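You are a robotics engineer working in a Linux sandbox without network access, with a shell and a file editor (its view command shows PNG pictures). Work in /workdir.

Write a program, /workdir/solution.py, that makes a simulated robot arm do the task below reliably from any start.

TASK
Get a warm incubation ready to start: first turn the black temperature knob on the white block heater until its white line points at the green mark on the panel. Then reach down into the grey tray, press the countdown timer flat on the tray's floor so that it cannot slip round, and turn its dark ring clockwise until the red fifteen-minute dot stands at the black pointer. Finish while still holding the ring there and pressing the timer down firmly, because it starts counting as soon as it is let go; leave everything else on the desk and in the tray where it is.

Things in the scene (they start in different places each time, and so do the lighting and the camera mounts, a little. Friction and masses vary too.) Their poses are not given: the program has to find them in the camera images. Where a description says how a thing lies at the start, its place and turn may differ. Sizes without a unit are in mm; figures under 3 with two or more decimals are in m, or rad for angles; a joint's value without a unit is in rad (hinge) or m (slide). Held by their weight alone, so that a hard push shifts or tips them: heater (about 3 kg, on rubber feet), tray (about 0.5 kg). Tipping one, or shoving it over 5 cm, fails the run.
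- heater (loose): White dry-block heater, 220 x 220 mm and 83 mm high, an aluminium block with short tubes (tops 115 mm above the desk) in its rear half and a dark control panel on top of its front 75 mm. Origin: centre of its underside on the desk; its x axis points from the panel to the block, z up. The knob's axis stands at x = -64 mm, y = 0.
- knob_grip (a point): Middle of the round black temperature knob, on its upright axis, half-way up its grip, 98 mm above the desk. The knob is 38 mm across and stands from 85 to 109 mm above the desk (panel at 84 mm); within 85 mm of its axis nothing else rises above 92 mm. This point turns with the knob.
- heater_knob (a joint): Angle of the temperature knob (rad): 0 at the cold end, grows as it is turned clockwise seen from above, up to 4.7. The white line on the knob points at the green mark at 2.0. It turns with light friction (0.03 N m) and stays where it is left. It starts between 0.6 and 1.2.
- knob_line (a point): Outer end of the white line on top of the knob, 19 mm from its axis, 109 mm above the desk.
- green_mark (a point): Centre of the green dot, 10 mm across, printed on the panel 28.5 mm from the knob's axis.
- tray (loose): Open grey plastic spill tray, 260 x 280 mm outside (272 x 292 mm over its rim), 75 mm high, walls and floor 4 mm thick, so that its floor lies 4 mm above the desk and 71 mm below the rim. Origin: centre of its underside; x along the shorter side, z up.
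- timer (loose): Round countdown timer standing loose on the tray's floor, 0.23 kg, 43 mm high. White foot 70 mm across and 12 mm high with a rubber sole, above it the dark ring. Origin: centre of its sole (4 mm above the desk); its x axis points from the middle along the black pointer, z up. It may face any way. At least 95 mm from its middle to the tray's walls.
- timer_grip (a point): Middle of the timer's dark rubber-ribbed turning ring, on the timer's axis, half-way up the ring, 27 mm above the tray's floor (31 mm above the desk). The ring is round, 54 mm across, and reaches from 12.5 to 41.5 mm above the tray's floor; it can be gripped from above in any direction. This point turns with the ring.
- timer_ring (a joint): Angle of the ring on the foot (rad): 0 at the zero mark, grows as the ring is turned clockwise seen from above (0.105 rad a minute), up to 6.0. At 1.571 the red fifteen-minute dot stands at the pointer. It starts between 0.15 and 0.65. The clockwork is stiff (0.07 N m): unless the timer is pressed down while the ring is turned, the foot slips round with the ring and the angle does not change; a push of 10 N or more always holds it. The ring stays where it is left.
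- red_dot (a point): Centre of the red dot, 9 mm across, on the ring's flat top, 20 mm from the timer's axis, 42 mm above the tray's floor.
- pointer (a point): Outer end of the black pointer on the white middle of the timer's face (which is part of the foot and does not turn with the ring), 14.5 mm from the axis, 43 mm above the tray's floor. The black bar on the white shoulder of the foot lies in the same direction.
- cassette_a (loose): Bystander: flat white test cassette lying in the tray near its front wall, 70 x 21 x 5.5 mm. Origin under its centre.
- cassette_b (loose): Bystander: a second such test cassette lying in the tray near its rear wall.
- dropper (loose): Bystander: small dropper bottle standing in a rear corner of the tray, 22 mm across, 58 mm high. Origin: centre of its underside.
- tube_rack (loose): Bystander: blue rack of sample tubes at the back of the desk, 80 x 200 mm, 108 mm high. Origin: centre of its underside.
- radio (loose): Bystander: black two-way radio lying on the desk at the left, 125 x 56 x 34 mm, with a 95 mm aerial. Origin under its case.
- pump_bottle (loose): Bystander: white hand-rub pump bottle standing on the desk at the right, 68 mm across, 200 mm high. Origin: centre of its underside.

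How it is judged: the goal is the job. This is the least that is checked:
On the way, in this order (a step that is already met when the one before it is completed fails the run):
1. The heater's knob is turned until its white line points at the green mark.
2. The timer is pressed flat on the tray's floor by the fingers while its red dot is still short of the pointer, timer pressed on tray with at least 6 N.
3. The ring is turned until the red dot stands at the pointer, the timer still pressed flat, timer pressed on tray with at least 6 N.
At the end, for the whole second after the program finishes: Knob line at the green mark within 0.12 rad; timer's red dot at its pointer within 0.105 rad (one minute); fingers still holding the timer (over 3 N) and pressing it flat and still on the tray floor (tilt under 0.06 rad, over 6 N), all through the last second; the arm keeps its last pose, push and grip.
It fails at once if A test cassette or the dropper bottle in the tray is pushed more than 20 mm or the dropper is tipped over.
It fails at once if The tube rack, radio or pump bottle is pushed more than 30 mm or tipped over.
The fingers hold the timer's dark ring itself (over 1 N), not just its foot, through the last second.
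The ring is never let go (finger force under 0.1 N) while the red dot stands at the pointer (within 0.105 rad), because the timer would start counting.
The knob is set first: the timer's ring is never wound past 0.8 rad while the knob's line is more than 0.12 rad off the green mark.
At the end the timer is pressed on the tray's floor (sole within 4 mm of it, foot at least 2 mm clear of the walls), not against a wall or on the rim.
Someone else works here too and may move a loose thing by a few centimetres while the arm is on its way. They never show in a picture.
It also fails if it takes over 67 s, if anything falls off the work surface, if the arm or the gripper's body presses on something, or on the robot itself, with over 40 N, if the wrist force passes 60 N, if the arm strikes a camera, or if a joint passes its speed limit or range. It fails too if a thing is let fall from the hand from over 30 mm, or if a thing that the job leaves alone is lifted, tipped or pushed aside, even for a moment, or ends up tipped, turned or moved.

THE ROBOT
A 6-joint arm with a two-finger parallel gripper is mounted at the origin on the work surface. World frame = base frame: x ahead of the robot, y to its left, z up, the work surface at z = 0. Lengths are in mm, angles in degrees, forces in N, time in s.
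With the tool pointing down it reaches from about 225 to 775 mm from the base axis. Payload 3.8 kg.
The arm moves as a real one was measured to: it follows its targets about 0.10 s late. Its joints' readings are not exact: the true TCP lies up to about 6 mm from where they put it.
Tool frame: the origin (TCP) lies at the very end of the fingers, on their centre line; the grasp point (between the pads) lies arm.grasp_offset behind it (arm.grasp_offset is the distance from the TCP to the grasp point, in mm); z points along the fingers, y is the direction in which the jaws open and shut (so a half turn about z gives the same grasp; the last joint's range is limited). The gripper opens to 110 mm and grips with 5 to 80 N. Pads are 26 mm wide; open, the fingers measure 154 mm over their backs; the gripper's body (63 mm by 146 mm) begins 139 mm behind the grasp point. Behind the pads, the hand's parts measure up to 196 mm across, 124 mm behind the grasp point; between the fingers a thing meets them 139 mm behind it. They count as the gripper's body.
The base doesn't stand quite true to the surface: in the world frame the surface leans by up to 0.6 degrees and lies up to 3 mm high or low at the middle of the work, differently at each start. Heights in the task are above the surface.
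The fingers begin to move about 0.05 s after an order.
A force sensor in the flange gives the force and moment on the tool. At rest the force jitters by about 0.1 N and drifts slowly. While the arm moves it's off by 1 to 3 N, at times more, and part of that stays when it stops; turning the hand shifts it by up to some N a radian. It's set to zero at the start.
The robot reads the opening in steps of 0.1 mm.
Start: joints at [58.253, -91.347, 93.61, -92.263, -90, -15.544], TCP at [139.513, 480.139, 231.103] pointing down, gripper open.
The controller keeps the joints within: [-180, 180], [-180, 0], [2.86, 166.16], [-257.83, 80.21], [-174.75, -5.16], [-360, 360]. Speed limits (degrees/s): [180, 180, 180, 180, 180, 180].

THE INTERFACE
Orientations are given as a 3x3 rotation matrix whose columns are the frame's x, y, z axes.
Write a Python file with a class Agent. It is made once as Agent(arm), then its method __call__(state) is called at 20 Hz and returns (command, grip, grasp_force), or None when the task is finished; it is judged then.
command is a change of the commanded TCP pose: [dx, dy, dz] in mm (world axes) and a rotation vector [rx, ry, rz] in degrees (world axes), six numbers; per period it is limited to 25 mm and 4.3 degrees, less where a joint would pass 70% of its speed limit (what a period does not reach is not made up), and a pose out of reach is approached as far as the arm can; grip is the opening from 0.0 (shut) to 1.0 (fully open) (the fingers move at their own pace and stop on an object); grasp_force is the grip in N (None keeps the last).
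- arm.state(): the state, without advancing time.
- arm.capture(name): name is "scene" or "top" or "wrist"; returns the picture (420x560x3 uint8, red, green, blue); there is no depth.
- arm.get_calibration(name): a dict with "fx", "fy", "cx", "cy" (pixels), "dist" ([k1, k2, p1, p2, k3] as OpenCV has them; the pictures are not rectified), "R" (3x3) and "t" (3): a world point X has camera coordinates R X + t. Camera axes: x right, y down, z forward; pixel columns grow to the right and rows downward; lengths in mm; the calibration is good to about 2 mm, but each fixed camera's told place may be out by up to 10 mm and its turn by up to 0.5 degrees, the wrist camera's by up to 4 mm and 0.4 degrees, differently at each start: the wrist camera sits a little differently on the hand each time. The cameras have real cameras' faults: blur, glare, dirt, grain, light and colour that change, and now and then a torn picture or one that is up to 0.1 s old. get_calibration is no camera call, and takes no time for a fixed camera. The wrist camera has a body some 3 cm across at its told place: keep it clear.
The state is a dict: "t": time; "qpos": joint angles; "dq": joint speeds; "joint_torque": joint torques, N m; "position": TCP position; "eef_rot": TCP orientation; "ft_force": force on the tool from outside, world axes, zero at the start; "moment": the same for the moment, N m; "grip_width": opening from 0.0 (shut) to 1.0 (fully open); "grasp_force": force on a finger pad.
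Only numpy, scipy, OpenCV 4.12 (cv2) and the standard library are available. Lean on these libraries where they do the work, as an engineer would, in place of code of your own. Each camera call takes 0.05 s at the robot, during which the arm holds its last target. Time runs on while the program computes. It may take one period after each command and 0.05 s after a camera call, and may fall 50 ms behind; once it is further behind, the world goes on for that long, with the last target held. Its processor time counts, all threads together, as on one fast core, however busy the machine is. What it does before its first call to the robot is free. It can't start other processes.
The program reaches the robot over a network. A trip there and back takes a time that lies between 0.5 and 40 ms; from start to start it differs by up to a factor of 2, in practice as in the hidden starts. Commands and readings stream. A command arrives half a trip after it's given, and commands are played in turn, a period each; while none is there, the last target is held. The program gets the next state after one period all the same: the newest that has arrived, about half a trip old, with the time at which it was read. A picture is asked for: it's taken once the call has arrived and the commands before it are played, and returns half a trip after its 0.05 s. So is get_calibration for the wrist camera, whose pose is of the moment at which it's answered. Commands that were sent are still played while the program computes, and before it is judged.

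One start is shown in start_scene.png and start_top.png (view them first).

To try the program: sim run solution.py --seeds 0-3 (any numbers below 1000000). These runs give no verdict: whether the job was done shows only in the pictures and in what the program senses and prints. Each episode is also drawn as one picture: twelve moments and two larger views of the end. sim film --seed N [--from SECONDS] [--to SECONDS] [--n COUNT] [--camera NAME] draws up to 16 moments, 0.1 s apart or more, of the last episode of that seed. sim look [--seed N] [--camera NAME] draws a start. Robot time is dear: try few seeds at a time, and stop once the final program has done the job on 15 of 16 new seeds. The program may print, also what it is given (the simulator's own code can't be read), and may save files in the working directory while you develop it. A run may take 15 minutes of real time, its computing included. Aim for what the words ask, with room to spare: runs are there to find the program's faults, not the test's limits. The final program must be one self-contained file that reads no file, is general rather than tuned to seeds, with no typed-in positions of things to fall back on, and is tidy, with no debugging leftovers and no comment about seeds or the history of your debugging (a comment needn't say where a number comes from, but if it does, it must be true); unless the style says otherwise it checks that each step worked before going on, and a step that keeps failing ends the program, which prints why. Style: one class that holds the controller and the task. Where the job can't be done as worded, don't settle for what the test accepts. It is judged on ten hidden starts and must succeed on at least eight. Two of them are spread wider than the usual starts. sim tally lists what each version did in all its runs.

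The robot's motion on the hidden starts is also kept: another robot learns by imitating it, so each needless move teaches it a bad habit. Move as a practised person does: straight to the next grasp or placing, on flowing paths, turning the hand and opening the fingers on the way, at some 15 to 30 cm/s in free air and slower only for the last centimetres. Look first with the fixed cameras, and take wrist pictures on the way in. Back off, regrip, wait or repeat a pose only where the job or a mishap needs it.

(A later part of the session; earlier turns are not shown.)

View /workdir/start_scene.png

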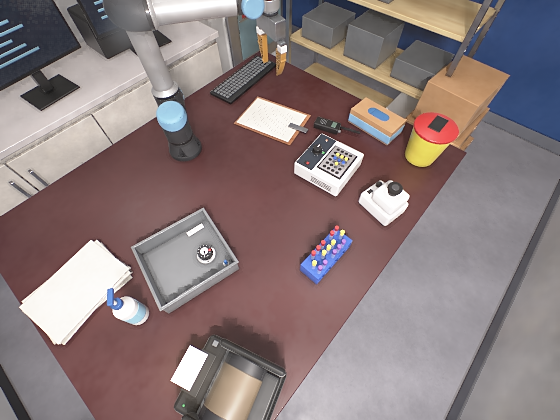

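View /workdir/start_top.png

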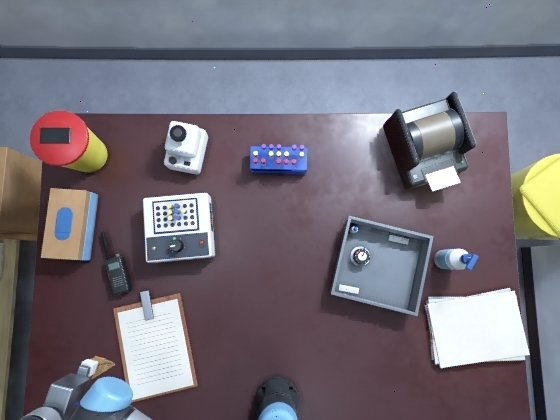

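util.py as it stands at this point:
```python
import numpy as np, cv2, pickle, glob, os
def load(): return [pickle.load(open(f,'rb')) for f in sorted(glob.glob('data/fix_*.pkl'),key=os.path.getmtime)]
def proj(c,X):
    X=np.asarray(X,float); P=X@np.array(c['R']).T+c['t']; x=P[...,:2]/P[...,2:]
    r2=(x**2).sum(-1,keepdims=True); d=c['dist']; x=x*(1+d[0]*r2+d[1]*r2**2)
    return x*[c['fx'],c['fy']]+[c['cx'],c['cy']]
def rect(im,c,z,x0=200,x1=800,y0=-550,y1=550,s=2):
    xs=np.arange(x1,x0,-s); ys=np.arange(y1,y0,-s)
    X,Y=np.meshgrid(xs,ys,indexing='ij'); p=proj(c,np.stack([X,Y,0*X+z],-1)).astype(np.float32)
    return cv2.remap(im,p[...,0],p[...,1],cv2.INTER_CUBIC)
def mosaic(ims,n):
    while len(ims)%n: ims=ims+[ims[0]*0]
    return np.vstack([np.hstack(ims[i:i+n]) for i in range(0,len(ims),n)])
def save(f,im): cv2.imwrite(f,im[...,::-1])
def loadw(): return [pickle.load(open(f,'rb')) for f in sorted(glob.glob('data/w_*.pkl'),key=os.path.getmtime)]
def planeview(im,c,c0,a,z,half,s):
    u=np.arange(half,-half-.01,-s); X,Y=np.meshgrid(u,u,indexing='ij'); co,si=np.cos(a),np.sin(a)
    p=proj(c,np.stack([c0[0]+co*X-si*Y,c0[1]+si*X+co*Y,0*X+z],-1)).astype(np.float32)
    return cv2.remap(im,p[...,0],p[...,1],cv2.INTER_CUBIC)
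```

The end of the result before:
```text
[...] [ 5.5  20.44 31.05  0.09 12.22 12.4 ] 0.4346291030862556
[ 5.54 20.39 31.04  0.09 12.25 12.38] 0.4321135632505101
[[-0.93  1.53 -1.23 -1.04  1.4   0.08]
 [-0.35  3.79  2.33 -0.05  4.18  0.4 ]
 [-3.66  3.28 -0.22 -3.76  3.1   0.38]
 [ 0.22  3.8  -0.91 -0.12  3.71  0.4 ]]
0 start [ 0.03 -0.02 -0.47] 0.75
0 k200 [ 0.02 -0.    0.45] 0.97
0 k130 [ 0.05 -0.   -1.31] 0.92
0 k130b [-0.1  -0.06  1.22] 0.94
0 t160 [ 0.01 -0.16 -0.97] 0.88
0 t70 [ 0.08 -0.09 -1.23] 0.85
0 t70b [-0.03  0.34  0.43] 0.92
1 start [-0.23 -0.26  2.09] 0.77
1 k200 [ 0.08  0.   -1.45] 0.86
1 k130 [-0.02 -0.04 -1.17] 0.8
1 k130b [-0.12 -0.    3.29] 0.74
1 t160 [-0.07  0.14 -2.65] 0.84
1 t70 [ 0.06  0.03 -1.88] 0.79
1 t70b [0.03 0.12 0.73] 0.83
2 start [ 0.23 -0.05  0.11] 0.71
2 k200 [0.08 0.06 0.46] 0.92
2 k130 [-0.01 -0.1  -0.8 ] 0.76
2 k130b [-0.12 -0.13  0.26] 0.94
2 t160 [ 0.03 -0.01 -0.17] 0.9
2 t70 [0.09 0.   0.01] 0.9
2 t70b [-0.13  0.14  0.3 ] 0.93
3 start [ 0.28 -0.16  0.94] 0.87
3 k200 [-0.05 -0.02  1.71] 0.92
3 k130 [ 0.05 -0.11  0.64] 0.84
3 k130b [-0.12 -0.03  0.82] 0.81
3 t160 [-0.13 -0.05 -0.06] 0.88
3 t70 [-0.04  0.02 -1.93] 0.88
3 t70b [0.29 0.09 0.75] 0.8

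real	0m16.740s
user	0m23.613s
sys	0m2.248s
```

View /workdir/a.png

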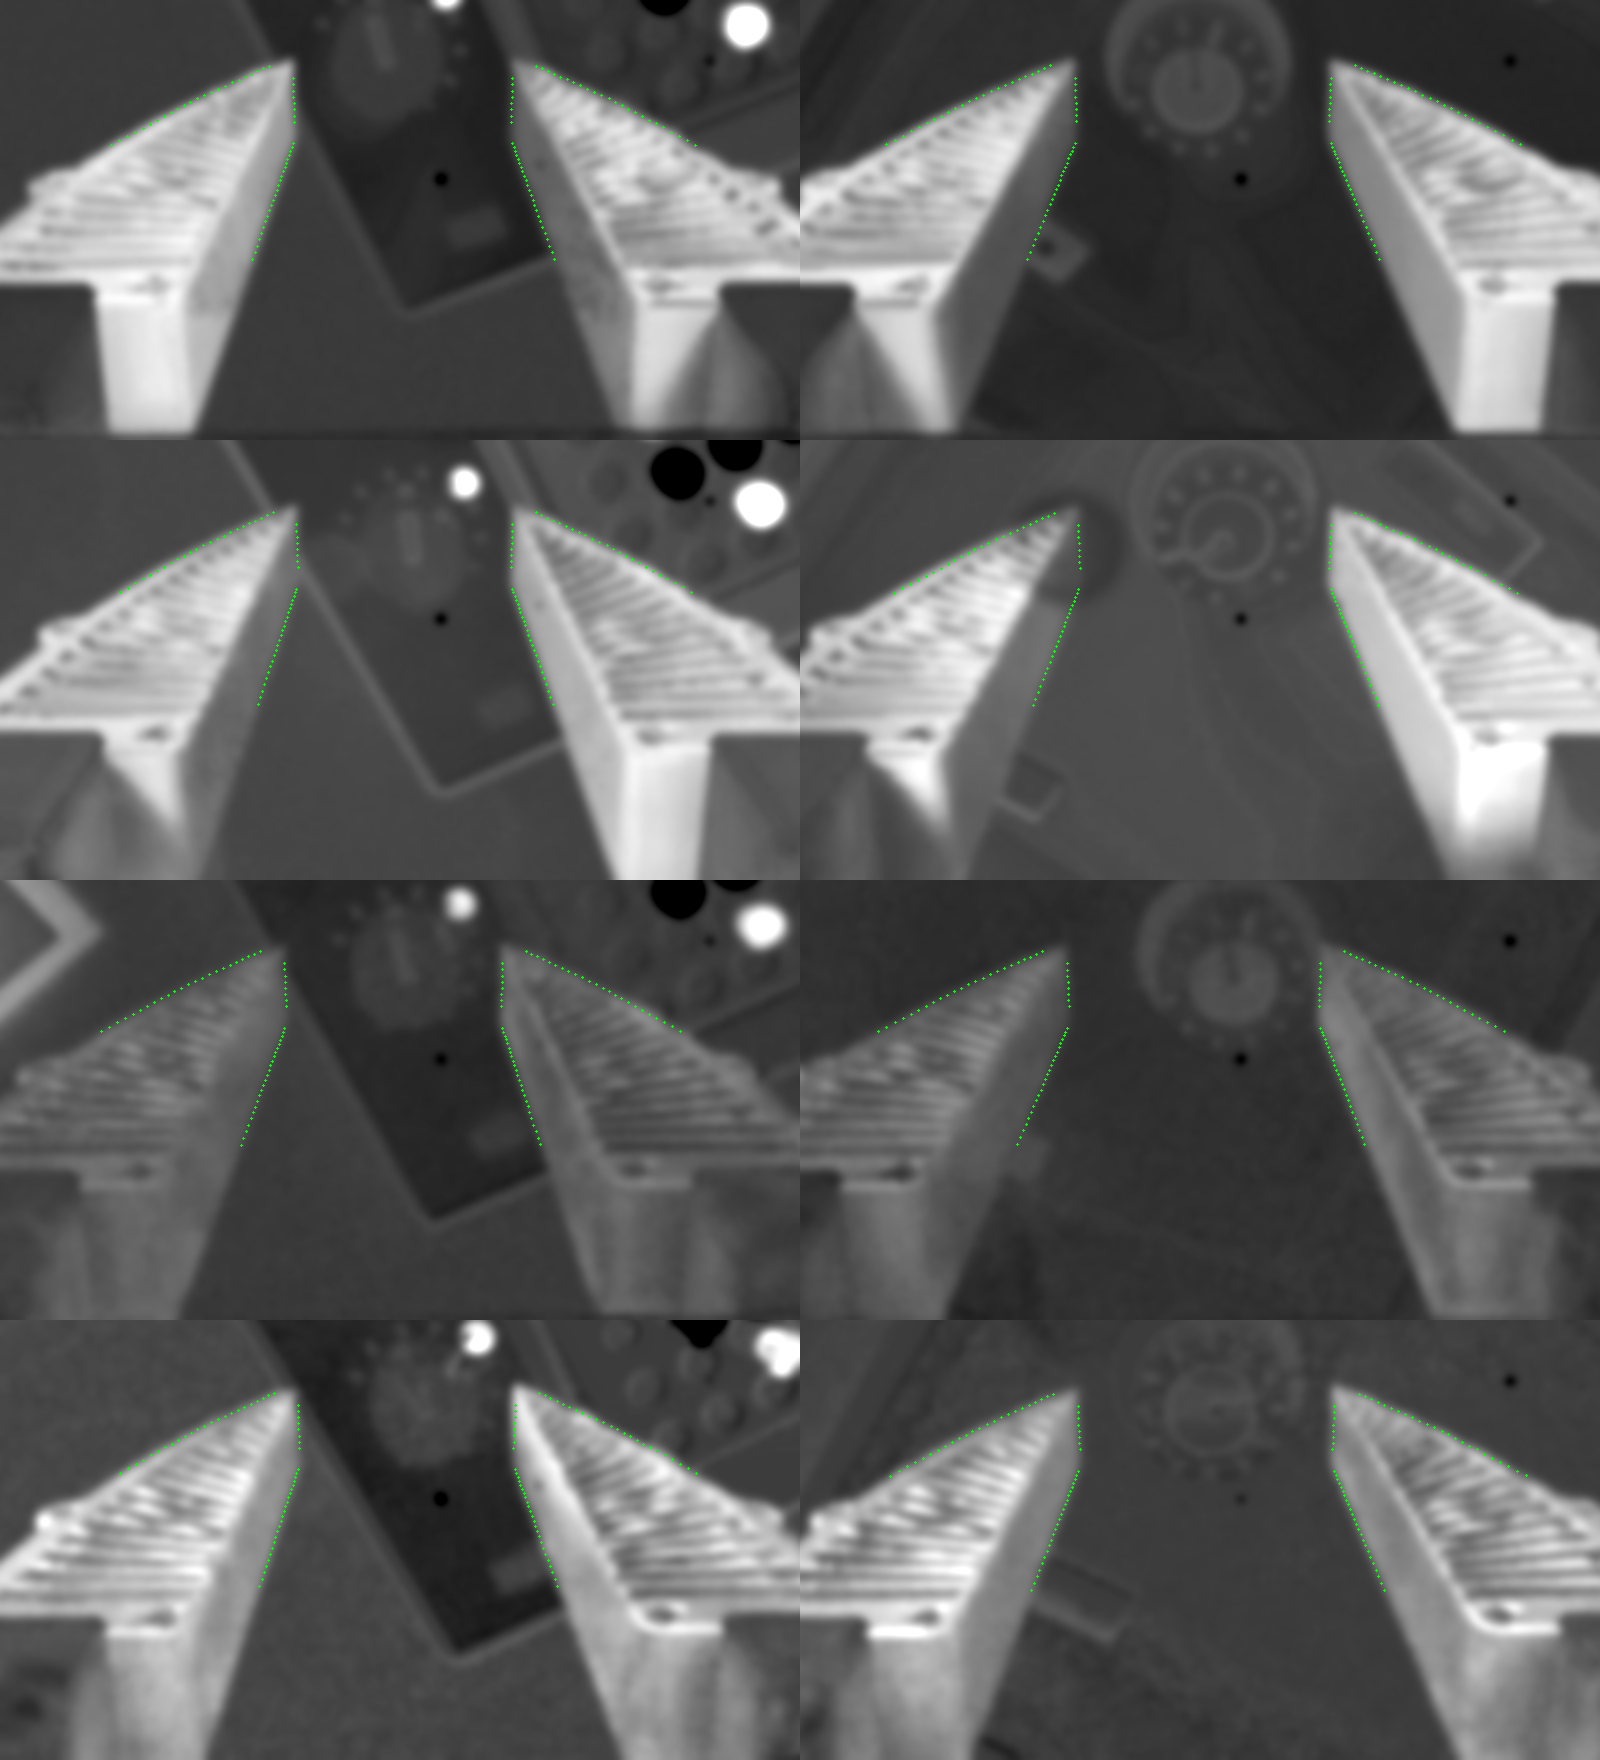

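```bash
cd /workdir; cat > solution.py <<'E'
"""Set the block heater's knob, then press the timer down and wind it to 15 minutes.

Lengths are in mm, angles in rad, forces in N and durations in control periods (ticks).
The hand always points down, so its pose is (x, y, z, heading), the heading being the
direction from the tool axis to the wrist camera.  Things have poses (x, y, z, yaw).
"""
from types import SimpleNamespace

import cv2
import numpy as np
from scipy.ndimage import gaussian_filter1d
from scipy.optimize import least_squares
from scipy.signal.windows import tukey

TICK = 0.05                      # s
CRUISE_STEP = 280 * TICK         # sideways travel per tick
TURN_STEP = np.radians(70) * TICK
RAMP = 10                        # ticks in which a long move gains or loses its speed
CRUISE_Z = 180                   # fingertip height for travel, well above the tubes
BASE_CLEARANCE = 300             # paths bow outwards to stay this far from the base axis
FULL_OPENING = 110
PICTURE_AGE = 0.03               # s from exposure to the first state read afterwards
TRIES = 3

# Heights are above the desk.  The heater's frame has its origin on the knob's axis.
PANEL_Z, BLOCK_Z, TRAY_RIM_Z, DIAL_Z = 84, 90, 75, 46
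GREEN_BEARING = 0.356            # of the green mark, from the heater's x axis
WELLS = [(72 + 20 * i, 22.4 * (j - 2.5)) for i in range(4) for j in range(6)]
FREE_WELLS = [(x, y) for x, y in WELLS if x < 80 or abs(y) > 50]
KNOB = SimpleNamespace(name="knob", width=38, top=109, tips=94, opening=66, force=15)
RING = SimpleNamespace(name="timer ring", width=54, top=DIAL_Z, tips=27, opening=78, force=45)
HOVER = 18                       # fingertips above a thing's top for the last look

ANGLE_TOLERANCE = 0.035
BUMP_FORCE = 10
PRESS_FORCE = 18
PRESS_GAIN = 0.012               # mm per tick for each N of error


class Agent:
    def __init__(self, arm):
        cv2.setNumThreads(1)
        self.heater_edges, self.line_edges, self.dial_edges = self._edge_models()
        self.arm = arm
        self.state = arm.state()
        self.history = []
        self._record(self.state)
        self.pose = self._hand_pose(self.state)     # as commanded so far
        self.plan = np.zeros((0, 4))                # pose changes for the ticks to come
        self.opening, self.grip_force = FULL_OPENING, KNOB.force
        self.force_zero = 0.0
        self.pressing = False

        wrist = arm.get_calibration("wrist")
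        self.lens = self._lens(wrist)
        self.mount = self._extrinsics(wrist) @ self._hand_frame(self.pose)
        self.mount_errors = []
        self.task = self._task()

    def __call__(self, state):
        self._record(state)
        try:
            return next(self.task, None)
        except RuntimeError as reason:
            print(f"Stopped: {reason}")
            return None

    # ------------------------------------------------------------------ the task

    def _task(self):
        heater, timer = self._survey()
        yield from self._set_knob(heater)
        yield from self._wind_timer(timer)

    def _set_knob(self, heater):
        # This heading keeps the green mark on the camera's side throughout the turn.
        heading = heater[3] + np.radians(60)
        seen = yield from self._grasp(KNOB, heater, heading, self._see_heater)
        seen = self._look(self._see_heater, seen.pose) or seen
        seen = yield from self._turn_to_mark(KNOB, seen, self._see_heater)
        print(f"Knob set, {seen.to_go:+.3f} rad from the green mark.")
        yield from self._release(KNOB)

    def _wind_timer(self, timer):
        # Turn the hand only as far as keeps the camera on the side away from the arm.
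        outward = np.arctan2(timer[1], timer[0])
        heading = outward + np.clip(self._wrap(self.pose[3] - outward), 0, np.pi / 2)
        seen = yield from self._grasp(RING, timer, heading, self._see_timer)
        yield from self._press()
        seen = self._look(self._see_timer, seen.pose) or seen
        seen = yield from self._turn_to_mark(RING, seen, self._see_timer)
        yield from self._press()
        if not self._holds(RING):
            raise RuntimeError("the timer ring slipped out of the fingers")
        print(f"Timer wound, {seen.to_go:+.3f} rad from the pointer; "
              f"holding it down with {self._push():.1f} N.")

    def _grasp(self, part, pose, heading, see):
        """Travel to a round part, take it from above, and return the last sight of it."""
        self.grip_force = part.force
        pose = yield from self._fly_in(part, pose, heading, see)
        for _ in range(TRIES):
            seen = yield from self._line_up(pose, see, part)
            pose = seen.pose
            self._aim(6, xy=pose[:2])
            self._aim(12, z=pose[2] + part.tips)
            if (yield from self._descend()) and (yield from self._close(part)):
                return seen
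            yield from self._release(part)
            self._aim(12, z=pose[2] + part.top + HOVER)
            yield from self._play()
        raise RuntimeError(f"could not get hold of the {part.name}")

    def _fly_in(self, part, pose, heading, see):
        """One flowing move to just above the part, corrected by a look on the way down."""
        hover = part.top + HOVER
        rise = max(CRUISE_Z - self.pose[2], 0)
        delay = 7 if rise else 0
        ticks = delay + self._travel(pose[:2], heading, delay)
        self._aim(14 if rise else ticks, z=CRUISE_Z)
        self._aim(12 + (CRUISE_Z - hover) / 12, delay=ticks - 7, z=hover)
        yield from self._play(delay + 2)
        self.opening = part.opening
        yield from self._play(ticks - delay - 1)

        seen = self._look(see, pose, tries=1)
        if seen is not None:
            pose = np.r_[seen.pose[:2], pose[2], seen.pose[3]]
            shift = np.linalg.norm(pose[:2] - self.pose[:2])
            if shift > 20:                          # it was moved: go across before going down
                self._brake()
                self._aim(16, delay=5, z=hover)
            self._aim(6 + shift / 8, xy=pose[:2])
        yield from self._play()
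        return pose

    def _line_up(self, pose, see, part):
        """Look from above the part until it is seen to lie between the fingers."""
        for _ in range(2 * TRIES):
            seen = self._look(see, pose)
            if seen is None:                        # a higher view is wider and has other glare
                self._aim(10, z=min(self.pose[2] + 50, CRUISE_Z + 50))
            else:
                pose = seen.pose
                hover = pose[2] + part.top + HOVER
                shift = np.linalg.norm(pose[:2] - self.pose[:2])
                if shift < 6 and self.pose[2] < hover + 15:
                    return seen
                self._aim(6 + shift / 8, xy=pose[:2])
                self._aim(6 + abs(self.pose[2] - hover) / 8, delay=shift / 8, z=hover)
            yield from self._play()
        raise RuntimeError(f"could not find the {part.name} with the wrist camera")

    def _descend(self):
        """Play the planned descent; stop, and return False, if the fingers land on something."""
        self.force_zero = self._force_z()
        while len(self.plan):
            yield self._step()
            if self._push() > BUMP_FORCE:
                self.plan = self.plan[:0]
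                self._aim(3, z=self.state["position"][2] + 5)
                yield from self._play()
                return False
        return True

    def _close(self, part):
        self.opening = 0
        yield from self._play(3)
        self.force_zero = self._force_z()
        for _ in range(30):
            yield self._step()
            if self._holds(part):
                return True
        return False

    def _release(self, part):
        self.opening = part.opening
        for _ in range(20):
            yield self._step()
            if self.state["grip_width"] * FULL_OPENING > part.width + 6:
                return
        raise RuntimeError("the fingers do not open")

    def _holds(self, part):
        gap = self.state["grip_width"] * FULL_OPENING
        return abs(gap - part.width) < 4 and self.state["grasp_force"] > 0.6 * part.force

    def _press(self):
        """Switch on the downward force control and wait until it has the force."""
        self.pressing = True
        start = self.pose[2]
        for _ in range(100):
            if abs(self._push() - PRESS_FORCE) < 3:
                return
            if start - self.pose[2] > 8:
                break
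            yield self._step()
        raise RuntimeError("could not press the timer on the tray's floor")

    def _turn_to_mark(self, part, seen, see):
        """Turn the held part clockwise by what is left to go until it is seen at its mark."""
        for _ in range(TRIES + 1):
            ticks = 5 + abs(seen.to_go) / TURN_STEP
            self._add([0, 0, 0, -seen.to_go], ticks, ramp=5)
            yield from self._play(len(self.plan) + 2)
            seen = self._look(see, seen.pose, tries=2 * TRIES)
            if seen is None:
                raise RuntimeError(f"turned the {part.name} but cannot see its marks")
            if abs(seen.to_go) < ANGLE_TOLERANCE:
                return seen
        raise RuntimeError(f"the {part.name} stays {seen.to_go:+.2f} rad from its mark")

    # -------------------------------------------------------------------- motion
    # Moves are added on top of each other in self.plan, so overlapping ones blend.

    def _add(self, change, ticks, delay=0, ramp=RAMP):
        ticks, delay = int(np.ceil(ticks)), int(delay)
        speed = tukey(ticks + 2, min(2 * ramp / ticks, 1))[1:-1]
        self.plan = np.pad(self.plan, ((0, max(delay + ticks - len(self.plan), 0)), (0, 0)))
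        self.plan[delay:delay + ticks] += np.outer(speed / speed.sum(), change)

    def _aim(self, ticks, delay=0, xy=None, z=None):
        """Add the move that makes the plan end at the given place or height."""
        goal = self.pose + self.plan.sum(axis=0)
        change = np.zeros(4)
        if xy is not None:
            change[:2] = xy - goal[:2]
        if z is not None:
            change[2] = z - goal[2]
        self._add(change, ticks, delay)

    def _travel(self, xy, heading, delay):
        """Plan a level move that turns the hand on the way; return its number of ticks."""
        way, turn = xy - self.pose[:2], self._wrap(heading - self.pose[3])
        ticks = RAMP + int(max(np.linalg.norm(way) / CRUISE_STEP, abs(turn) / TURN_STEP))
        self._add([*way, 0, turn], ticks, delay)
        nearest = self.pose[:2] + way * np.clip(-self.pose[:2] @ way / (way @ way), 0, 1)
        bow = nearest * max(BASE_CLEARANCE / np.linalg.norm(nearest) - 1, 0)
        self._add([*bow, 0, 0], ticks // 2, delay)
        self._add([*-bow, 0, 0], ticks // 2, delay + ticks // 2)
        return ticks

    def _brake(self):
        self.plan = self.plan[:3] * np.array([[0.75], [0.5], [0.25]])[:len(self.plan)]

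    def _play(self, ticks=None):
        for _ in range(len(self.plan) if ticks is None else ticks):
            yield self._step()

    def _step(self):
        """The command for this tick: the next planned change, plus force control."""
        change, self.plan = self.plan[:1].sum(axis=0), self.plan[1:]
        if self.pressing:
            change[2] += np.clip(PRESS_GAIN * (self._push() - PRESS_FORCE), -0.25, 0.25)
        self.pose = self.pose + change
        command = np.r_[change[:3], 0, 0, np.degrees(change[3])]
        return command, self.opening / FULL_OPENING, self.grip_force

    def _record(self, state):
        self.state = state
        self.history = self.history[-9:] + [state]

    def _force_z(self):
        return np.mean([state["ft_force"][2] for state in self.history[-2:]])

    def _push(self):
        return self.state["ft_force"][2] - self.force_zero

    # ------------------------------------------------------------- fixed cameras

    def _survey(self):
        """Rough poses of the heater's knob and of the timer, from both fixed cameras."""
        for _ in range(TRIES):
            views = []
            for name in ("top", "scene"):
                calibration = self.arm.get_calibration(name)
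                lens = self._lens(calibration)
                views.append(self._view(self.arm.capture(name), lens, self._extrinsics(calibration)))
            desk, around = (480, 0), np.radians(np.arange(0, 360, 6))
            heater, heater_score = self._match(
                views, self._paint_heater, 150, PANEL_Z, desk, (300, 560), around, 5, slack=10)
            tray, tray_score = self._match(
                views, self._paint_tray, 200, TRAY_RIM_Z, desk, (300, 560), around[:30], 5, slack=10)
            if min(heater_score, tray_score) > 0.35:
                timer, _ = self._match(
                    views, self._paint_timer, 40, DIAL_Z, tray[:2], (80, 80), [0], 2, slack=8)
                return self._middle_to_knob(heater), timer
        raise RuntimeError("could not find the heater and the tray with the fixed cameras")

    # -------------------------------------------------------------- wrist camera

    def _look(self, see, pose, tries=TRIES):
        """Take wrist pictures until `see` can read one; None if it cannot."""
        for _ in range(tries):
            seen = see(self._wrist_view(), pose)
            if seen is not None:
                return seen
        return None

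    def _wrist_view(self):
        """A wrist picture with the fingers masked and the camera's place on the hand corrected."""
        picture = self.arm.capture("wrist")
        self._record(self.arm.state())
        times = [state["t"] for state in self.history]
        poses = np.array([self._hand_pose(state) for state in self.history])
        poses[:, 3] = np.unwrap(poses[:, 3])
        hand = [np.interp(times[-1] - PICTURE_AGE, times, column) for column in poses.T]

        view = self._view(picture, self.lens, self.mount)
        gap = self.state["grip_width"] * FULL_OPENING
        if abs(gap - self.opening) < 1:
            # The orange fingers are at a known place, so they show how the camera really sits.
            orange = cv2.GaussianBlur(view.rgb[..., 1] - view.rgb[..., 2], (0, 0), 0.8)
            error, support = self._fit(view, 3 * orange, self._finger_edges(gap), np.zeros(4),
                                       (3, 3, 1.5, 0.003), (12, 5, 3), bloom=0.01)
            if support > 0.5:
                self.mount_errors.append(error)
        if self.mount_errors:
            view.matrix = view.matrix @ self._frame(np.median(self.mount_errors, axis=0))
        for side in (1, -1):
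            outline = np.array([(-14, -1, 1), (14, -1, 1), (14, -1, -130), (14, 90, -130),
                                (-14, 90, -110), (-14, 40, -75), (-14, 21, -35)], float)
            outline[:, 1] = side * (outline[:, 1] + gap / 2)
            cv2.fillPoly(view.valid, [np.int32(self._project(view.matrix, outline))], 0)
        view.matrix = view.matrix @ np.linalg.inv(self._hand_frame(hand))
        return view

    def _see_heater(self, view, guess):
        """The heater's pose and the clockwise turn that takes the knob's line to the mark."""
        middle = (self._frame(guess) @ [64, 0, 0, 1])[:2]
        yaws = guess[3] + np.radians(np.arange(-24, 25, 3))
        pose, _ = self._match([view], self._paint_heater, 150, PANEL_Z + guess[2], middle,
                              (75, 75), yaws, 3)
        pose = self._middle_to_knob(pose) + [0, 0, guess[2], 0]
        green = view.rgb[..., 1]
        pose, support = self._fit(view, green, self.heater_edges, pose, (20, 20, 20, 0.3), (7, 4, 2))
        if support < 0.5:
            return None
        bearing, _ = self._bearing(view, green, pose[:3] + [0, 0, KNOB.top], (6, 16), 0.12)
        line, support = self._fit(view, green, self.line_edges, np.r_[pose[:3], bearing],
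                                  (1, 1, 0.1, 0.5), (4, 2, 2))
        if support < 0.6:
            return None
        return SimpleNamespace(pose=pose, to_go=self._wrap(line[3] - pose[3] - GREEN_BEARING))

    def _see_timer(self, view, guess):
        """The timer's place and the clockwise turn that takes the red dot to the pointer."""
        pose, _ = self._match([view], self._paint_timer, 40, DIAL_Z + guess[2], guess[:2],
                              (105, 105), [0], 1.5)
        pose[2] = guess[2]
        up = np.array([0, 0, DIAL_Z])
        green = view.rgb[..., 1]
        red = view.rgb[..., 0] - green - np.abs(green - view.rgb[..., 2])
        pose[3], _ = self._bearing(view, red, pose[:3] + up, (18, 22), 0.12)
        pose, support = self._fit(view, green, self.dial_edges, pose, (5, 5, 15, 0.2), (4, 2, 2))
        dot, dot_clarity = self._bearing(view, red, pose[:3] + up, (18, 22), 0.12)
        pointer, pointer_clarity = self._bearing(view, -green, pose[:3] + up + [0, 0, 1], (6, 12), 0.07)
        if support < 0.5 or min(dot_clarity, pointer_clarity) < 2:
            return None
        return SimpleNamespace(pose=pose, to_go=self._wrap(dot - pointer))

    # --------------------------------------------------------------- image tools

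    @staticmethod
    def _lens(calibration):
        c = calibration
        matrix = np.array([[c["fx"], 0, c["cx"]], [0, c["fy"], c["cy"]], [0, 0, 1]])
        maps = cv2.initUndistortRectifyMap(matrix, np.asarray(c["dist"], float), None, matrix,
                                           (560, 420), cv2.CV_32FC1)
        return matrix, maps

    @staticmethod
    def _view(picture, lens, extrinsics):
        """An undistorted picture with its projection matrix and a mask of usable pixels."""
        matrix, maps = lens
        rgb = cv2.remap(picture, *maps, cv2.INTER_LINEAR, borderMode=cv2.BORDER_REPLICATE)
        valid = np.pad(np.ones(np.array(rgb.shape[:2]) - 8, np.float32), 4)
        return SimpleNamespace(rgb=cv2.GaussianBlur(np.float32(rgb), (0, 0), 0.7), valid=valid,
                               matrix=matrix @ extrinsics[:3])

    def _match(self, views, paint, radius, z, centre, reach, yaws, scale, slack=0):
        """Best pose and score of a painted pattern lying at height z, within reach of centre.

        The views are redrawn as maps of `scale` mm a pixel and may disagree by `slack` mm.
        """
        def detail(image):
            return image - cv2.GaussianBlur(image, (0, 0), 5)

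        half = round(radius / scale)
        fine = np.arange(-2 * half, 2 * half + 1) * scale / 2
        pattern = cv2.GaussianBlur(np.float32(paint(*np.meshgrid(fine, fine))), (0, 0), 1.5)
        pattern = detail(pattern[::2, ::2])

        steps = np.int32(np.array(reach) / scale)
        size = tuple(2 * (steps + half) + 1)
        x0, y0 = np.array(centre) - (steps + half) * scale
        plane = np.array([[scale, 0, x0], [0, scale, y0], [0, 0, z], [0, 0, 1]])
        maps = []
        for view in views:
            image, valid = (cv2.warpPerspective(layer, view.matrix @ plane, size,
                                                flags=cv2.INTER_LINEAR | cv2.WARP_INVERSE_MAP)
                            for layer in (view.rgb[..., 1], view.valid))
            weight = cv2.GaussianBlur(valid, (0, 0), 5) + 1e-3
            image = valid * (image - cv2.GaussianBlur(image * valid, (0, 0), 5) / weight)
            maps.append(image / np.sqrt(cv2.GaussianBlur(image ** 2, (0, 0), 8) + 25))

        spread = np.ones((2 * round(slack / scale) + 1,) * 2, np.uint8)
        best_pose, best_score = None, -np.inf
        for yaw in yaws:
            turn = cv2.getRotationMatrix2D((half, half), -np.degrees(yaw), 1)
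            turned = cv2.warpAffine(pattern, turn, pattern.shape)
            scores = np.mean([cv2.dilate(cv2.matchTemplate(image, turned, cv2.TM_CCORR), spread)
                              for image in maps], axis=0) / np.abs(turned).sum()
            _, score, _, place = cv2.minMaxLoc(cv2.blur(scores, spread.shape))
            if score > best_score:
                xy = np.array(centre) + (place - steps) * scale
                best_pose, best_score = np.array([*xy, 0, self._wrap(yaw)]), score
        return best_pose, best_score

    def _fit(self, view, image, edges, pose, doubt, reaches, bloom=2.0):
        """Refine a pose by pulling model edges onto the steps in brightness near them.

        `doubt` is the uncertainty of the first pose, `reaches` the pixels searched in each
        round, and `bloom` how many pixels bright areas may spread over dark ones.  Returns
        the pose and the share of the visible edge points that agree with it.
        """
        start, doubt = np.r_[pose, 0], np.r_[doubt, bloom]
        found = np.zeros(5)

        def pixels(change, points):
            return self._project(view.matrix @ self._frame((start + change * doubt)[:4]), points)

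        for reach in reaches:
            points = pixels(found, edges[:, :3])
            along = pixels(found, edges[:, :3] + 0.1 * edges[:, 3:]) - points
            normals = along[:, ::-1] * [1, -1] / np.linalg.norm(along, axis=1, keepdims=True)
            offsets = np.arange(-reach - 1, reach + 1.1, 0.25)
            probes = np.float32(points[:, None] + offsets[:, None] * normals[:, None])
            visible = cv2.remap(view.valid, probes, None, cv2.INTER_NEAREST).min(axis=1) > 0
            slopes = gaussian_filter1d(cv2.remap(image, probes, None, cv2.INTER_CUBIC), 2,
                                       order=1, mode="nearest")[:, 4:-4]
            peak = slopes.argmax(axis=1)
            used = visible & (slopes.max(axis=1) > 0.4) & (peak > 0) & (peak < slopes.shape[1] - 1)
            targets = points + offsets[peak + 4, None] * normals

            def misfit(change):
                gaps = np.sum((pixels(change, edges[:, :3]) - targets) * normals, axis=1)
                return np.r_[(gaps + change[4] * bloom)[used], change]

            result = least_squares(misfit, found, loss="cauchy", f_scale=reach / 4, max_nfev=6)
            found = result.x
        agreeing = np.sum(np.abs(result.fun[:-5]) < 1)
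        return (start + found * doubt)[:4], agreeing / max(visible.sum(), 0.4 * len(edges))

    def _bearing(self, view, image, centre, radii, width):
        """Direction of the brightest spoke of a level ring, and its ratio to the next best."""
        step = np.radians(0.5)
        angles, radius = np.meshgrid(np.arange(720) * step, np.linspace(*radii, 7))
        points = centre + np.dstack([radius * np.cos(angles), radius * np.sin(angles), 0 * radius])
        probes = np.float32(self._project(view.matrix, points))
        profile = cv2.remap(image, probes, None, cv2.INTER_LINEAR).mean(axis=0)
        profile = (gaussian_filter1d(profile, width / step, mode="wrap")
                   - gaussian_filter1d(profile, 3 * width / step, mode="wrap"))
        bearing = angles[0, profile.argmax()]
        others = profile[np.abs(self._wrap(angles[0] - bearing)) > 0.5]
        return bearing, profile.max() / max(others.max(), 0.5)

    # ---------------------------------------------------------- how things look
    # Paintings give brightness at (x, y) about a thing's middle.  Edge models are rows of
    # (point, direction), with the brighter side on the left as seen from above.

    @staticmethod
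    def _paint_heater(x, y):
        def inside(front, rear, half_width):
            return (x > front) & (x < rear) & (np.abs(y) < half_width)

        wells = np.any([np.hypot(x + 64 - wx, y - wy) < 7 for wx, wy in FREE_WELLS], axis=0)
        return np.select([np.hypot(x + 64, y) < 19, wells, inside(-12, 90, 71), inside(-16, 94, 75),
                          inside(-103, -26, 102), inside(-109, 109, 109)],
                         [0.15, 0.2, 0.75, 0.2, 0.3, 1.0], 0.35)

    @staticmethod
    def _paint_tray(x, y):
        inset = np.minimum(136 - np.abs(x), 146 - np.abs(y))
        return np.select([inset > 30, inset > 10, inset > 0], [0.55, 0.4, 1.0], 0.3)

    @staticmethod
    def _paint_timer(x, y):
        radius = np.hypot(x, y)
        return np.select([radius < 15, radius < 27, radius < 34], [1.0, 0.1, 0.6], 0.5)

    @staticmethod
    def _segment(start, end, count):
        start, way = np.array(start, float), np.subtract(end, start)
        shares = (np.arange(count)[:, None] + 0.5) / count
        return np.c_[start + shares * way, np.tile(way / np.linalg.norm(way), (count, 1))]

    @staticmethod
    def _circle(x, y, z, radius, count, bright=True):
        angles = np.arange(count) * 2 * np.pi / count
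        out = np.c_[np.cos(angles), np.sin(angles), np.zeros(count)]
        return np.c_[[x, y, z] + radius * out, np.cross([0, 0, 1 if bright else -1], out)]

    def _edge_models(self):
        corners = [(-39.6, -102.2, PANEL_Z), (-39.6, 102.2, PANEL_Z),
                   (37.8, 102.2, PANEL_Z), (37.8, -102.2, PANEL_Z)]
        heater = [self._segment(corners[i - 1], corners[i], 30) for i in range(4)]
        heater += [self._circle(x, y, BLOCK_Z, 7.1, 10, bright=False) for x, y in FREE_WELLS]
        mark = 28.5 * np.cos(GREEN_BEARING), 28.5 * np.sin(GREEN_BEARING)
        heater.append(self._circle(*mark, PANEL_Z, 5, 16))

        line = [self._segment((1, -2.5, KNOB.top), (17, -2.5, KNOB.top), 16),
                self._segment((17, 2.5, KNOB.top), (1, 2.5, KNOB.top), 16)]

        # The dial's x axis runs through the red dot; the long zero mark is left out.
        dial = [self._circle(0, 0, DIAL_Z + 0.5, 15, 48)]
        for angle in np.radians([30, 60, 90, 120, 150, 180, 210, 240, 300, 330]):
            mark = np.vstack([self._segment((20.5, -1.3, 0), (23.5, -1.3, 0), 2),
                              self._segment((24.5, -0.5, 0), (24.5, 0.5, 0), 2),
                              self._segment((23.5, 1.3, 0), (20.5, 1.3, 0), 2),
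                              self._segment((19.5, 0.5, 0), (19.5, -0.5, 0), 2)])
            turn = self._frame([0, 0, 0, angle])[:3, :3]
            dial.append(np.c_[mark[:, :3] @ turn.T + [0, 0, DIAL_Z], mark[:, 3:] @ turn.T])
        return np.vstack(heater), np.vstack(line), np.vstack(dial)

    def _finger_edges(self, gap):
        """The outline of both fingers as the wrist camera sees it, in the tool frame."""
        left = np.vstack([self._segment((-12.5, 5.5, -4), (-12.5, 20.4, -35), 12),
                          self._segment((-12.5, 20.4, -35), (-12.5, 31, -65), 12),
                          self._segment((8, 0.1, 0), (-8, 0.1, 0), 8),
                          self._segment((12.4, 0.1, -70), (12.25, 0.1, -3), 24)])
        left[:, 1] += gap / 2
        return np.vstack([left, left * [1, -1, 1, -1, 1, -1]])

    # ------------------------------------------------------------------ geometry

    @staticmethod
    def _wrap(angle):
        return (angle + np.pi) % (2 * np.pi) - np.pi

    @staticmethod
    def _project(matrix, points):
        image = points @ matrix[:, :3].T + matrix[:, 3]
        return image[..., :2] / image[..., 2:]

    @staticmethod
    def _frame(pose):
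        x, y, z, yaw = pose
        c, s = np.cos(yaw), np.sin(yaw)
        return np.array([[c, -s, 0, x], [s, c, 0, y], [0, 0, 1, z], [0, 0, 0, 1]])

    @staticmethod
    def _extrinsics(calibration):
        return np.vstack([np.c_[calibration["R"], calibration["t"]], [0, 0, 0, 1]])

    @staticmethod
    def _hand_pose(state):
        x_axis = np.asarray(state["eef_rot"])[:, 0]
        return np.r_[state["position"], np.arctan2(-x_axis[1], -x_axis[0])]

    def _hand_frame(self, pose):
        return self._frame(pose) @ np.diag([-1, 1, -1, 1])

    def _middle_to_knob(self, pose):
        return np.r_[(self._frame(pose) @ [-64, 0, 0, 1])[:3], pose[3]]
E
cat > off.py <<'E'
from util import *
import solution as S, time, sys
np.set_printoptions(precision=2,suppress=True,linewidth=200)
W=loadw()
class Arm:
    def __init__(s,l,d=None): s.l=l; s.d=d
    def state(s): return s.l['st']
    def get_calibration(s,n): return s.l['cal'] if n=='wrist' else s.d[n][1]
    def capture(s,n): return s.l['im'] if n=='wrist' else s.d[n][0]
class A(S.Agent):
    def _match(s,*a,**k): r=super()._match(*a,**k); print('   m',r[0],'%.2f'%r[1],end=''); return r
    def _fit(s,*a,**k): r=super()._fit(*a,**k); print('   f',r[0],'%.2f'%r[1],end=''); return r
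    def _bearing(s,*a,**k): r=super()._bearing(*a,**k); print('   b %.3f %.1f'%r,end=''); return r
if __name__=='__main__':
  for d in load():
    a=A(Arm(W[0]['log'][0],d)); t=time.time(); a._survey(); print(' %.2f'%(time.time()-t))
  for w in W:
    arm=Arm(w['log'][0]); a=A(arm)
    for l in w['log'][1:]:
        arm.l=l; a.history=[]; a.opening=l['st']['grip_width']*110; print(l['tag'],end=''); t=time.time()
        r=a._look(a._see_heater,np.r_[w['k'],0,w['a']],1) if l['tag'][0]=='k' else a._look(a._see_timer,np.r_[w['m'],0,0],1)
        print('  ->',r and round(r.to_go,3),'%.3f'%(time.time()-t))
E
python3 off.py
```

```text
   m [ 580.   -255.      0.     -0.42] 1.02   m [445.   135.     0.     3.04] 0.76   m [503. 149.   0.   0.] 0.78 0.48
   m [560. 295.   0.   0.] 0.91   m [ 590.  -270.     0.     0.1] 0.82   m [ 604. -316.    0.    0.] 0.60 0.36
   m [ 610.   -305.      0.     -0.63] 0.96   m [510.   180.     0.     3.04] 0.62   m [526. 218.   0.   0.] 0.72 0.35
   m [515.  190.    0.    0.1] 0.91   m [ 495.   -330.      0.      3.04] 0.91   m [ 497. -296.    0.    0.] 0.81 0.36
   m [ 525.  -260.     0.     0.1] 0.92   m [585. 110.   0.   0.] 0.87   m [591.  98.   0.   0.] 0.77 0.37
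   m [540.   205.     0.    -0.31] 0.81   m [ 435.   -100.      0.      2.72] 0.91   m [463. -88.   0.   0.] 0.77 0.39
   m [480.   275.     0.    -0.42] 0.85   m [ 550.   -195.      0.      0.42] 0.92   m [ 568. -237.    0.    0.] 0.81 0.24
   m [ 435.   -290.      0.     -0.21] 0.77   m [480.   175.     0.     0.21] 0.75   m [524. 215.   0.   0.] 0.80 0.20
   m [ 525.   -180.      0.      0.31] 0.96   m [555.   155.     0.     2.93] 0.86   m [505.  93.   0.   0.] 0.69 0.20
   m [615.   300.     0.     0.31] 0.69   m [ 585.   -290.      0.      2.93] 0.86   m [ 653. -266.    0.    0.] 0.84 0.22
   m [ 575.   -230.      0.     -0.42] 0.93   m [520.   150.     0.     0.31] 0.83   m [462. 172.   0.   0.] 0.63 0.21
   m [ 485.  -320.     0.    -0.1] 0.83   m [415. 135.   0.   0.] 0.83   m [407. 195.   0.   0.] 0.75 0.22
k200   f [ 1.29  0.88 -1.26 -0.  ] 0.96   m [514.5  193.     0.     0.05] 0.87   f [450.32 187.79  -2.04   0.06] 1.00   b 1.466 94.3   f [450.34 187.79  -2.04   1.47] 1.00  -> 1.054 0.182
k130   f [ 0.98  0.82 -2.51  0.  ] 0.92   m [514.5  193.     0.     0.05] 0.72   f [450.5  187.98  -2.82   0.06] 0.96   b 1.466 119.8   f [450.47 187.98  -2.82   1.47] 1.00  -> 1.053 0.191
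k130b   f [ 1.46  1.01 -0.23  0.  ] 0.93   m [514.5  193.     0.     0.05] 0.62   f [450.52 188.5   -2.1    0.06] 0.97   b 1.475 23.7   f [450.44 188.51  -2.1    1.46] 1.00  -> 1.046 0.173
t160   f [ 0.79  0.77 -3.    0.  ] 0.89   m [ 493.5 -296.5    0.     0. ] 0.75   b 1.841 105.5   f [ 491.91 -297.54   -1.87    1.77] 0.98   b 1.772 107.4   b 0.585 60.2  -> 1.187 0.047
t70   f [ 0.69  0.82 -3.4   0.  ] 0.89   m [ 493.5 -296.5    0.     0. ] 0.72   b 1.798 115.5   f [ 492.21 -297.48   -3.16    1.77] 0.95   b 1.772 117.7   b 0.576 73.7  -> 1.196 0.050
t70b   f [ 1.64  0.95 -1.24  0.  ] 0.91   m [ 493.5 -298.     0.     0. ] 0.66   b 1.789 57.2   f [ 492.87 -297.97   -1.66    1.76] 0.85   b 1.780 56.8   b 0.593 8.5  -> 1.187 0.047
k200   f [ 4.18 -0.04  0.98  0.01] 0.94   m [ 573.5  -266.5     0.     -0.42] 0.90   f [ 514.98 -242.71   -1.53   -0.4 ] 0.99   b 0.803 70.9   f [ 514.99 -242.71   -1.53    0.8 ] 1.00  -> 0.843 0.171
k130   f [3.94 0.23 0.23 0.01] 0.88   m [ 573.5  -266.5     0.     -0.42] 0.78   f [ 514.98 -242.57   -1.96   -0.4 ] 0.95   b 0.803 41.2   f [ 514.93 -242.51   -1.96    0.8 ] 1.00  -> 0.845 0.171
k130b   f [5.26 0.1  5.55 0.01] 0.80   m [ 573.5  -266.5     0.     -0.42] 0.70   f [ 514.86 -242.3    -1.79   -0.4 ] 0.96   b 0.829 17.4   f [ 514.72 -242.17   -1.79    0.8 ] 1.00  -> 0.844 0.169
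t160   f [ 3.98 -0.02  0.33  0.01] 0.95   m [499.  142.5   0.    0. ] 0.74   b 4.006 100.9   f [499.69 143.02   5.13   4.01] 0.96   b 4.014 102.8   b 2.854 52.3  -> 1.161 0.046
t70   f [3.94 0.09 0.38 0.01] 0.89   m [499.  142.5   0.    0. ] 0.67   b 3.988 90.0   f [499.45 143.38   3.52   4.01] 0.96   b 4.014 83.6   b 2.854 70.9  -> 1.161 0.047
t70b   f [4.54 0.12 1.92 0.01] 0.87   m [499.  142.5   0.    0. ] 0.70   b 3.971 111.0   f [499.01 142.56   2.4    4.01] 0.95   b 4.006 110.6   b 2.845 10.7  -> 1.161 0.047
k200   f [ 3.29  3.58 -0.32  0.  ] 0.92   m [562.5 283.5   0.    0. ] 0.94   f [499.07 284.94   1.19  -0.  ] 1.00   b 1.300 64.4   f [499.23 284.91   1.19   1.31] 1.00  -> 0.958 0.169
k130   f [ 2.73  3.96 -2.22 -0.01] 0.88   m [562.5 283.5   0.    0. ] 0.80   f [499.15 284.83   0.12  -0.01] 0.99   b 1.283 15.6   f [499.39 284.78   0.12   1.31] 1.00  -> 0.961 0.174
k130b   f [ 3.09  4.06 -0.56 -0.01] 0.98   m [562.5 283.5   0.    0. ] 0.66   f [499.09 284.9    0.85  -0.01] 0.99   b 1.309 60.8   f [499.08 284.9    0.85   1.31] 1.00  -> 0.963 0.172
t160   f [ 2.97  3.75 -1.43 -0.  ] 0.92   m [ 604.  -329.5    0.     0. ] 0.78   b 1.868 51.2   f [ 603.82 -329.59    2.43    1.83] 0.92   b 1.824 54.5   b 0.663 44.9  -> 1.161 0.048
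t70   f [ 3.08  3.67 -1.08 -0.  ] 0.90   m [ 604.  -329.5    0.     0. ] 0.74   b 1.850 57.1   f [ 604.26 -329.26    1.92    1.82] 0.92   b 1.833 58.0   b 0.663 18.4  -> 1.169 0.049
t70b   f [ 3.34  3.85 -0.7  -0.  ] 0.93   m [ 604.  -329.5    0.     0. ] 0.74   b 1.850 37.9   f [ 604.29 -330.26    3.21    1.84] 0.81   b 1.824 30.1   b 0.663 16.2  -> 1.161 0.048
k200   f [ 3.86 -0.23  0.03  0.  ] 0.95   m [ 610.   -311.      0.     -0.63] 0.86   f [ 557.88 -274.7     2.76   -0.6 ] 0.99   b 0.908 28.2   f [ 557.99 -274.78    2.76    0.91] 1.00  -> 1.161 0.193
k130   f [ 3.79 -0.32 -0.09  0.  ] 0.87   m [ 610.   -311.      0.     -0.63] 0.73   f [ 558.23 -274.87    2.54   -0.6 ] 0.97   b 0.908 18.4   f [ 558.44 -275.02    2.54    0.92] 1.00  -> 1.172 0.179
k130b   f [ 3.5   0.26 -1.1  -0.01] 0.97   m [ 610.   -311.      0.     -0.63] 0.63   f [ 558.81 -274.84    2.46   -0.61] 0.97   b 0.925 31.0   f [ 558.66 -274.74    2.46    0.92] 1.00  -> 1.173 0.186
t160   f [ 3.44 -0.18 -1.76  0.  ] 0.97   m [524.  216.5   0.    0. ] 0.68   b 6.196 37.4   f [525.08 217.48  12.71   6.27] 0.88   b 6.222 61.5   b 5.349 11.6  -> 0.873 0.052
t70   f [ 3.13 -0.03 -3.16 -0.  ] 0.91   m [524.  216.5   0.    0. ] 0.71   b 6.187 42.1   f [524.21 216.51   6.     6.27] 0.91   b 6.248 54.8   b 5.349 53.0  -> 0.899 0.054
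t70b   f [ 3.56 -0.76 -1.8   0.01] 0.88   m [623.  270.5   0.    0. ] 0.51   b 1.885 1.0   f [624.21 272.28  -5.24   1.95] 0.16   b 0.908 1.0   b 0.951 1.2  -> None 0.052
```

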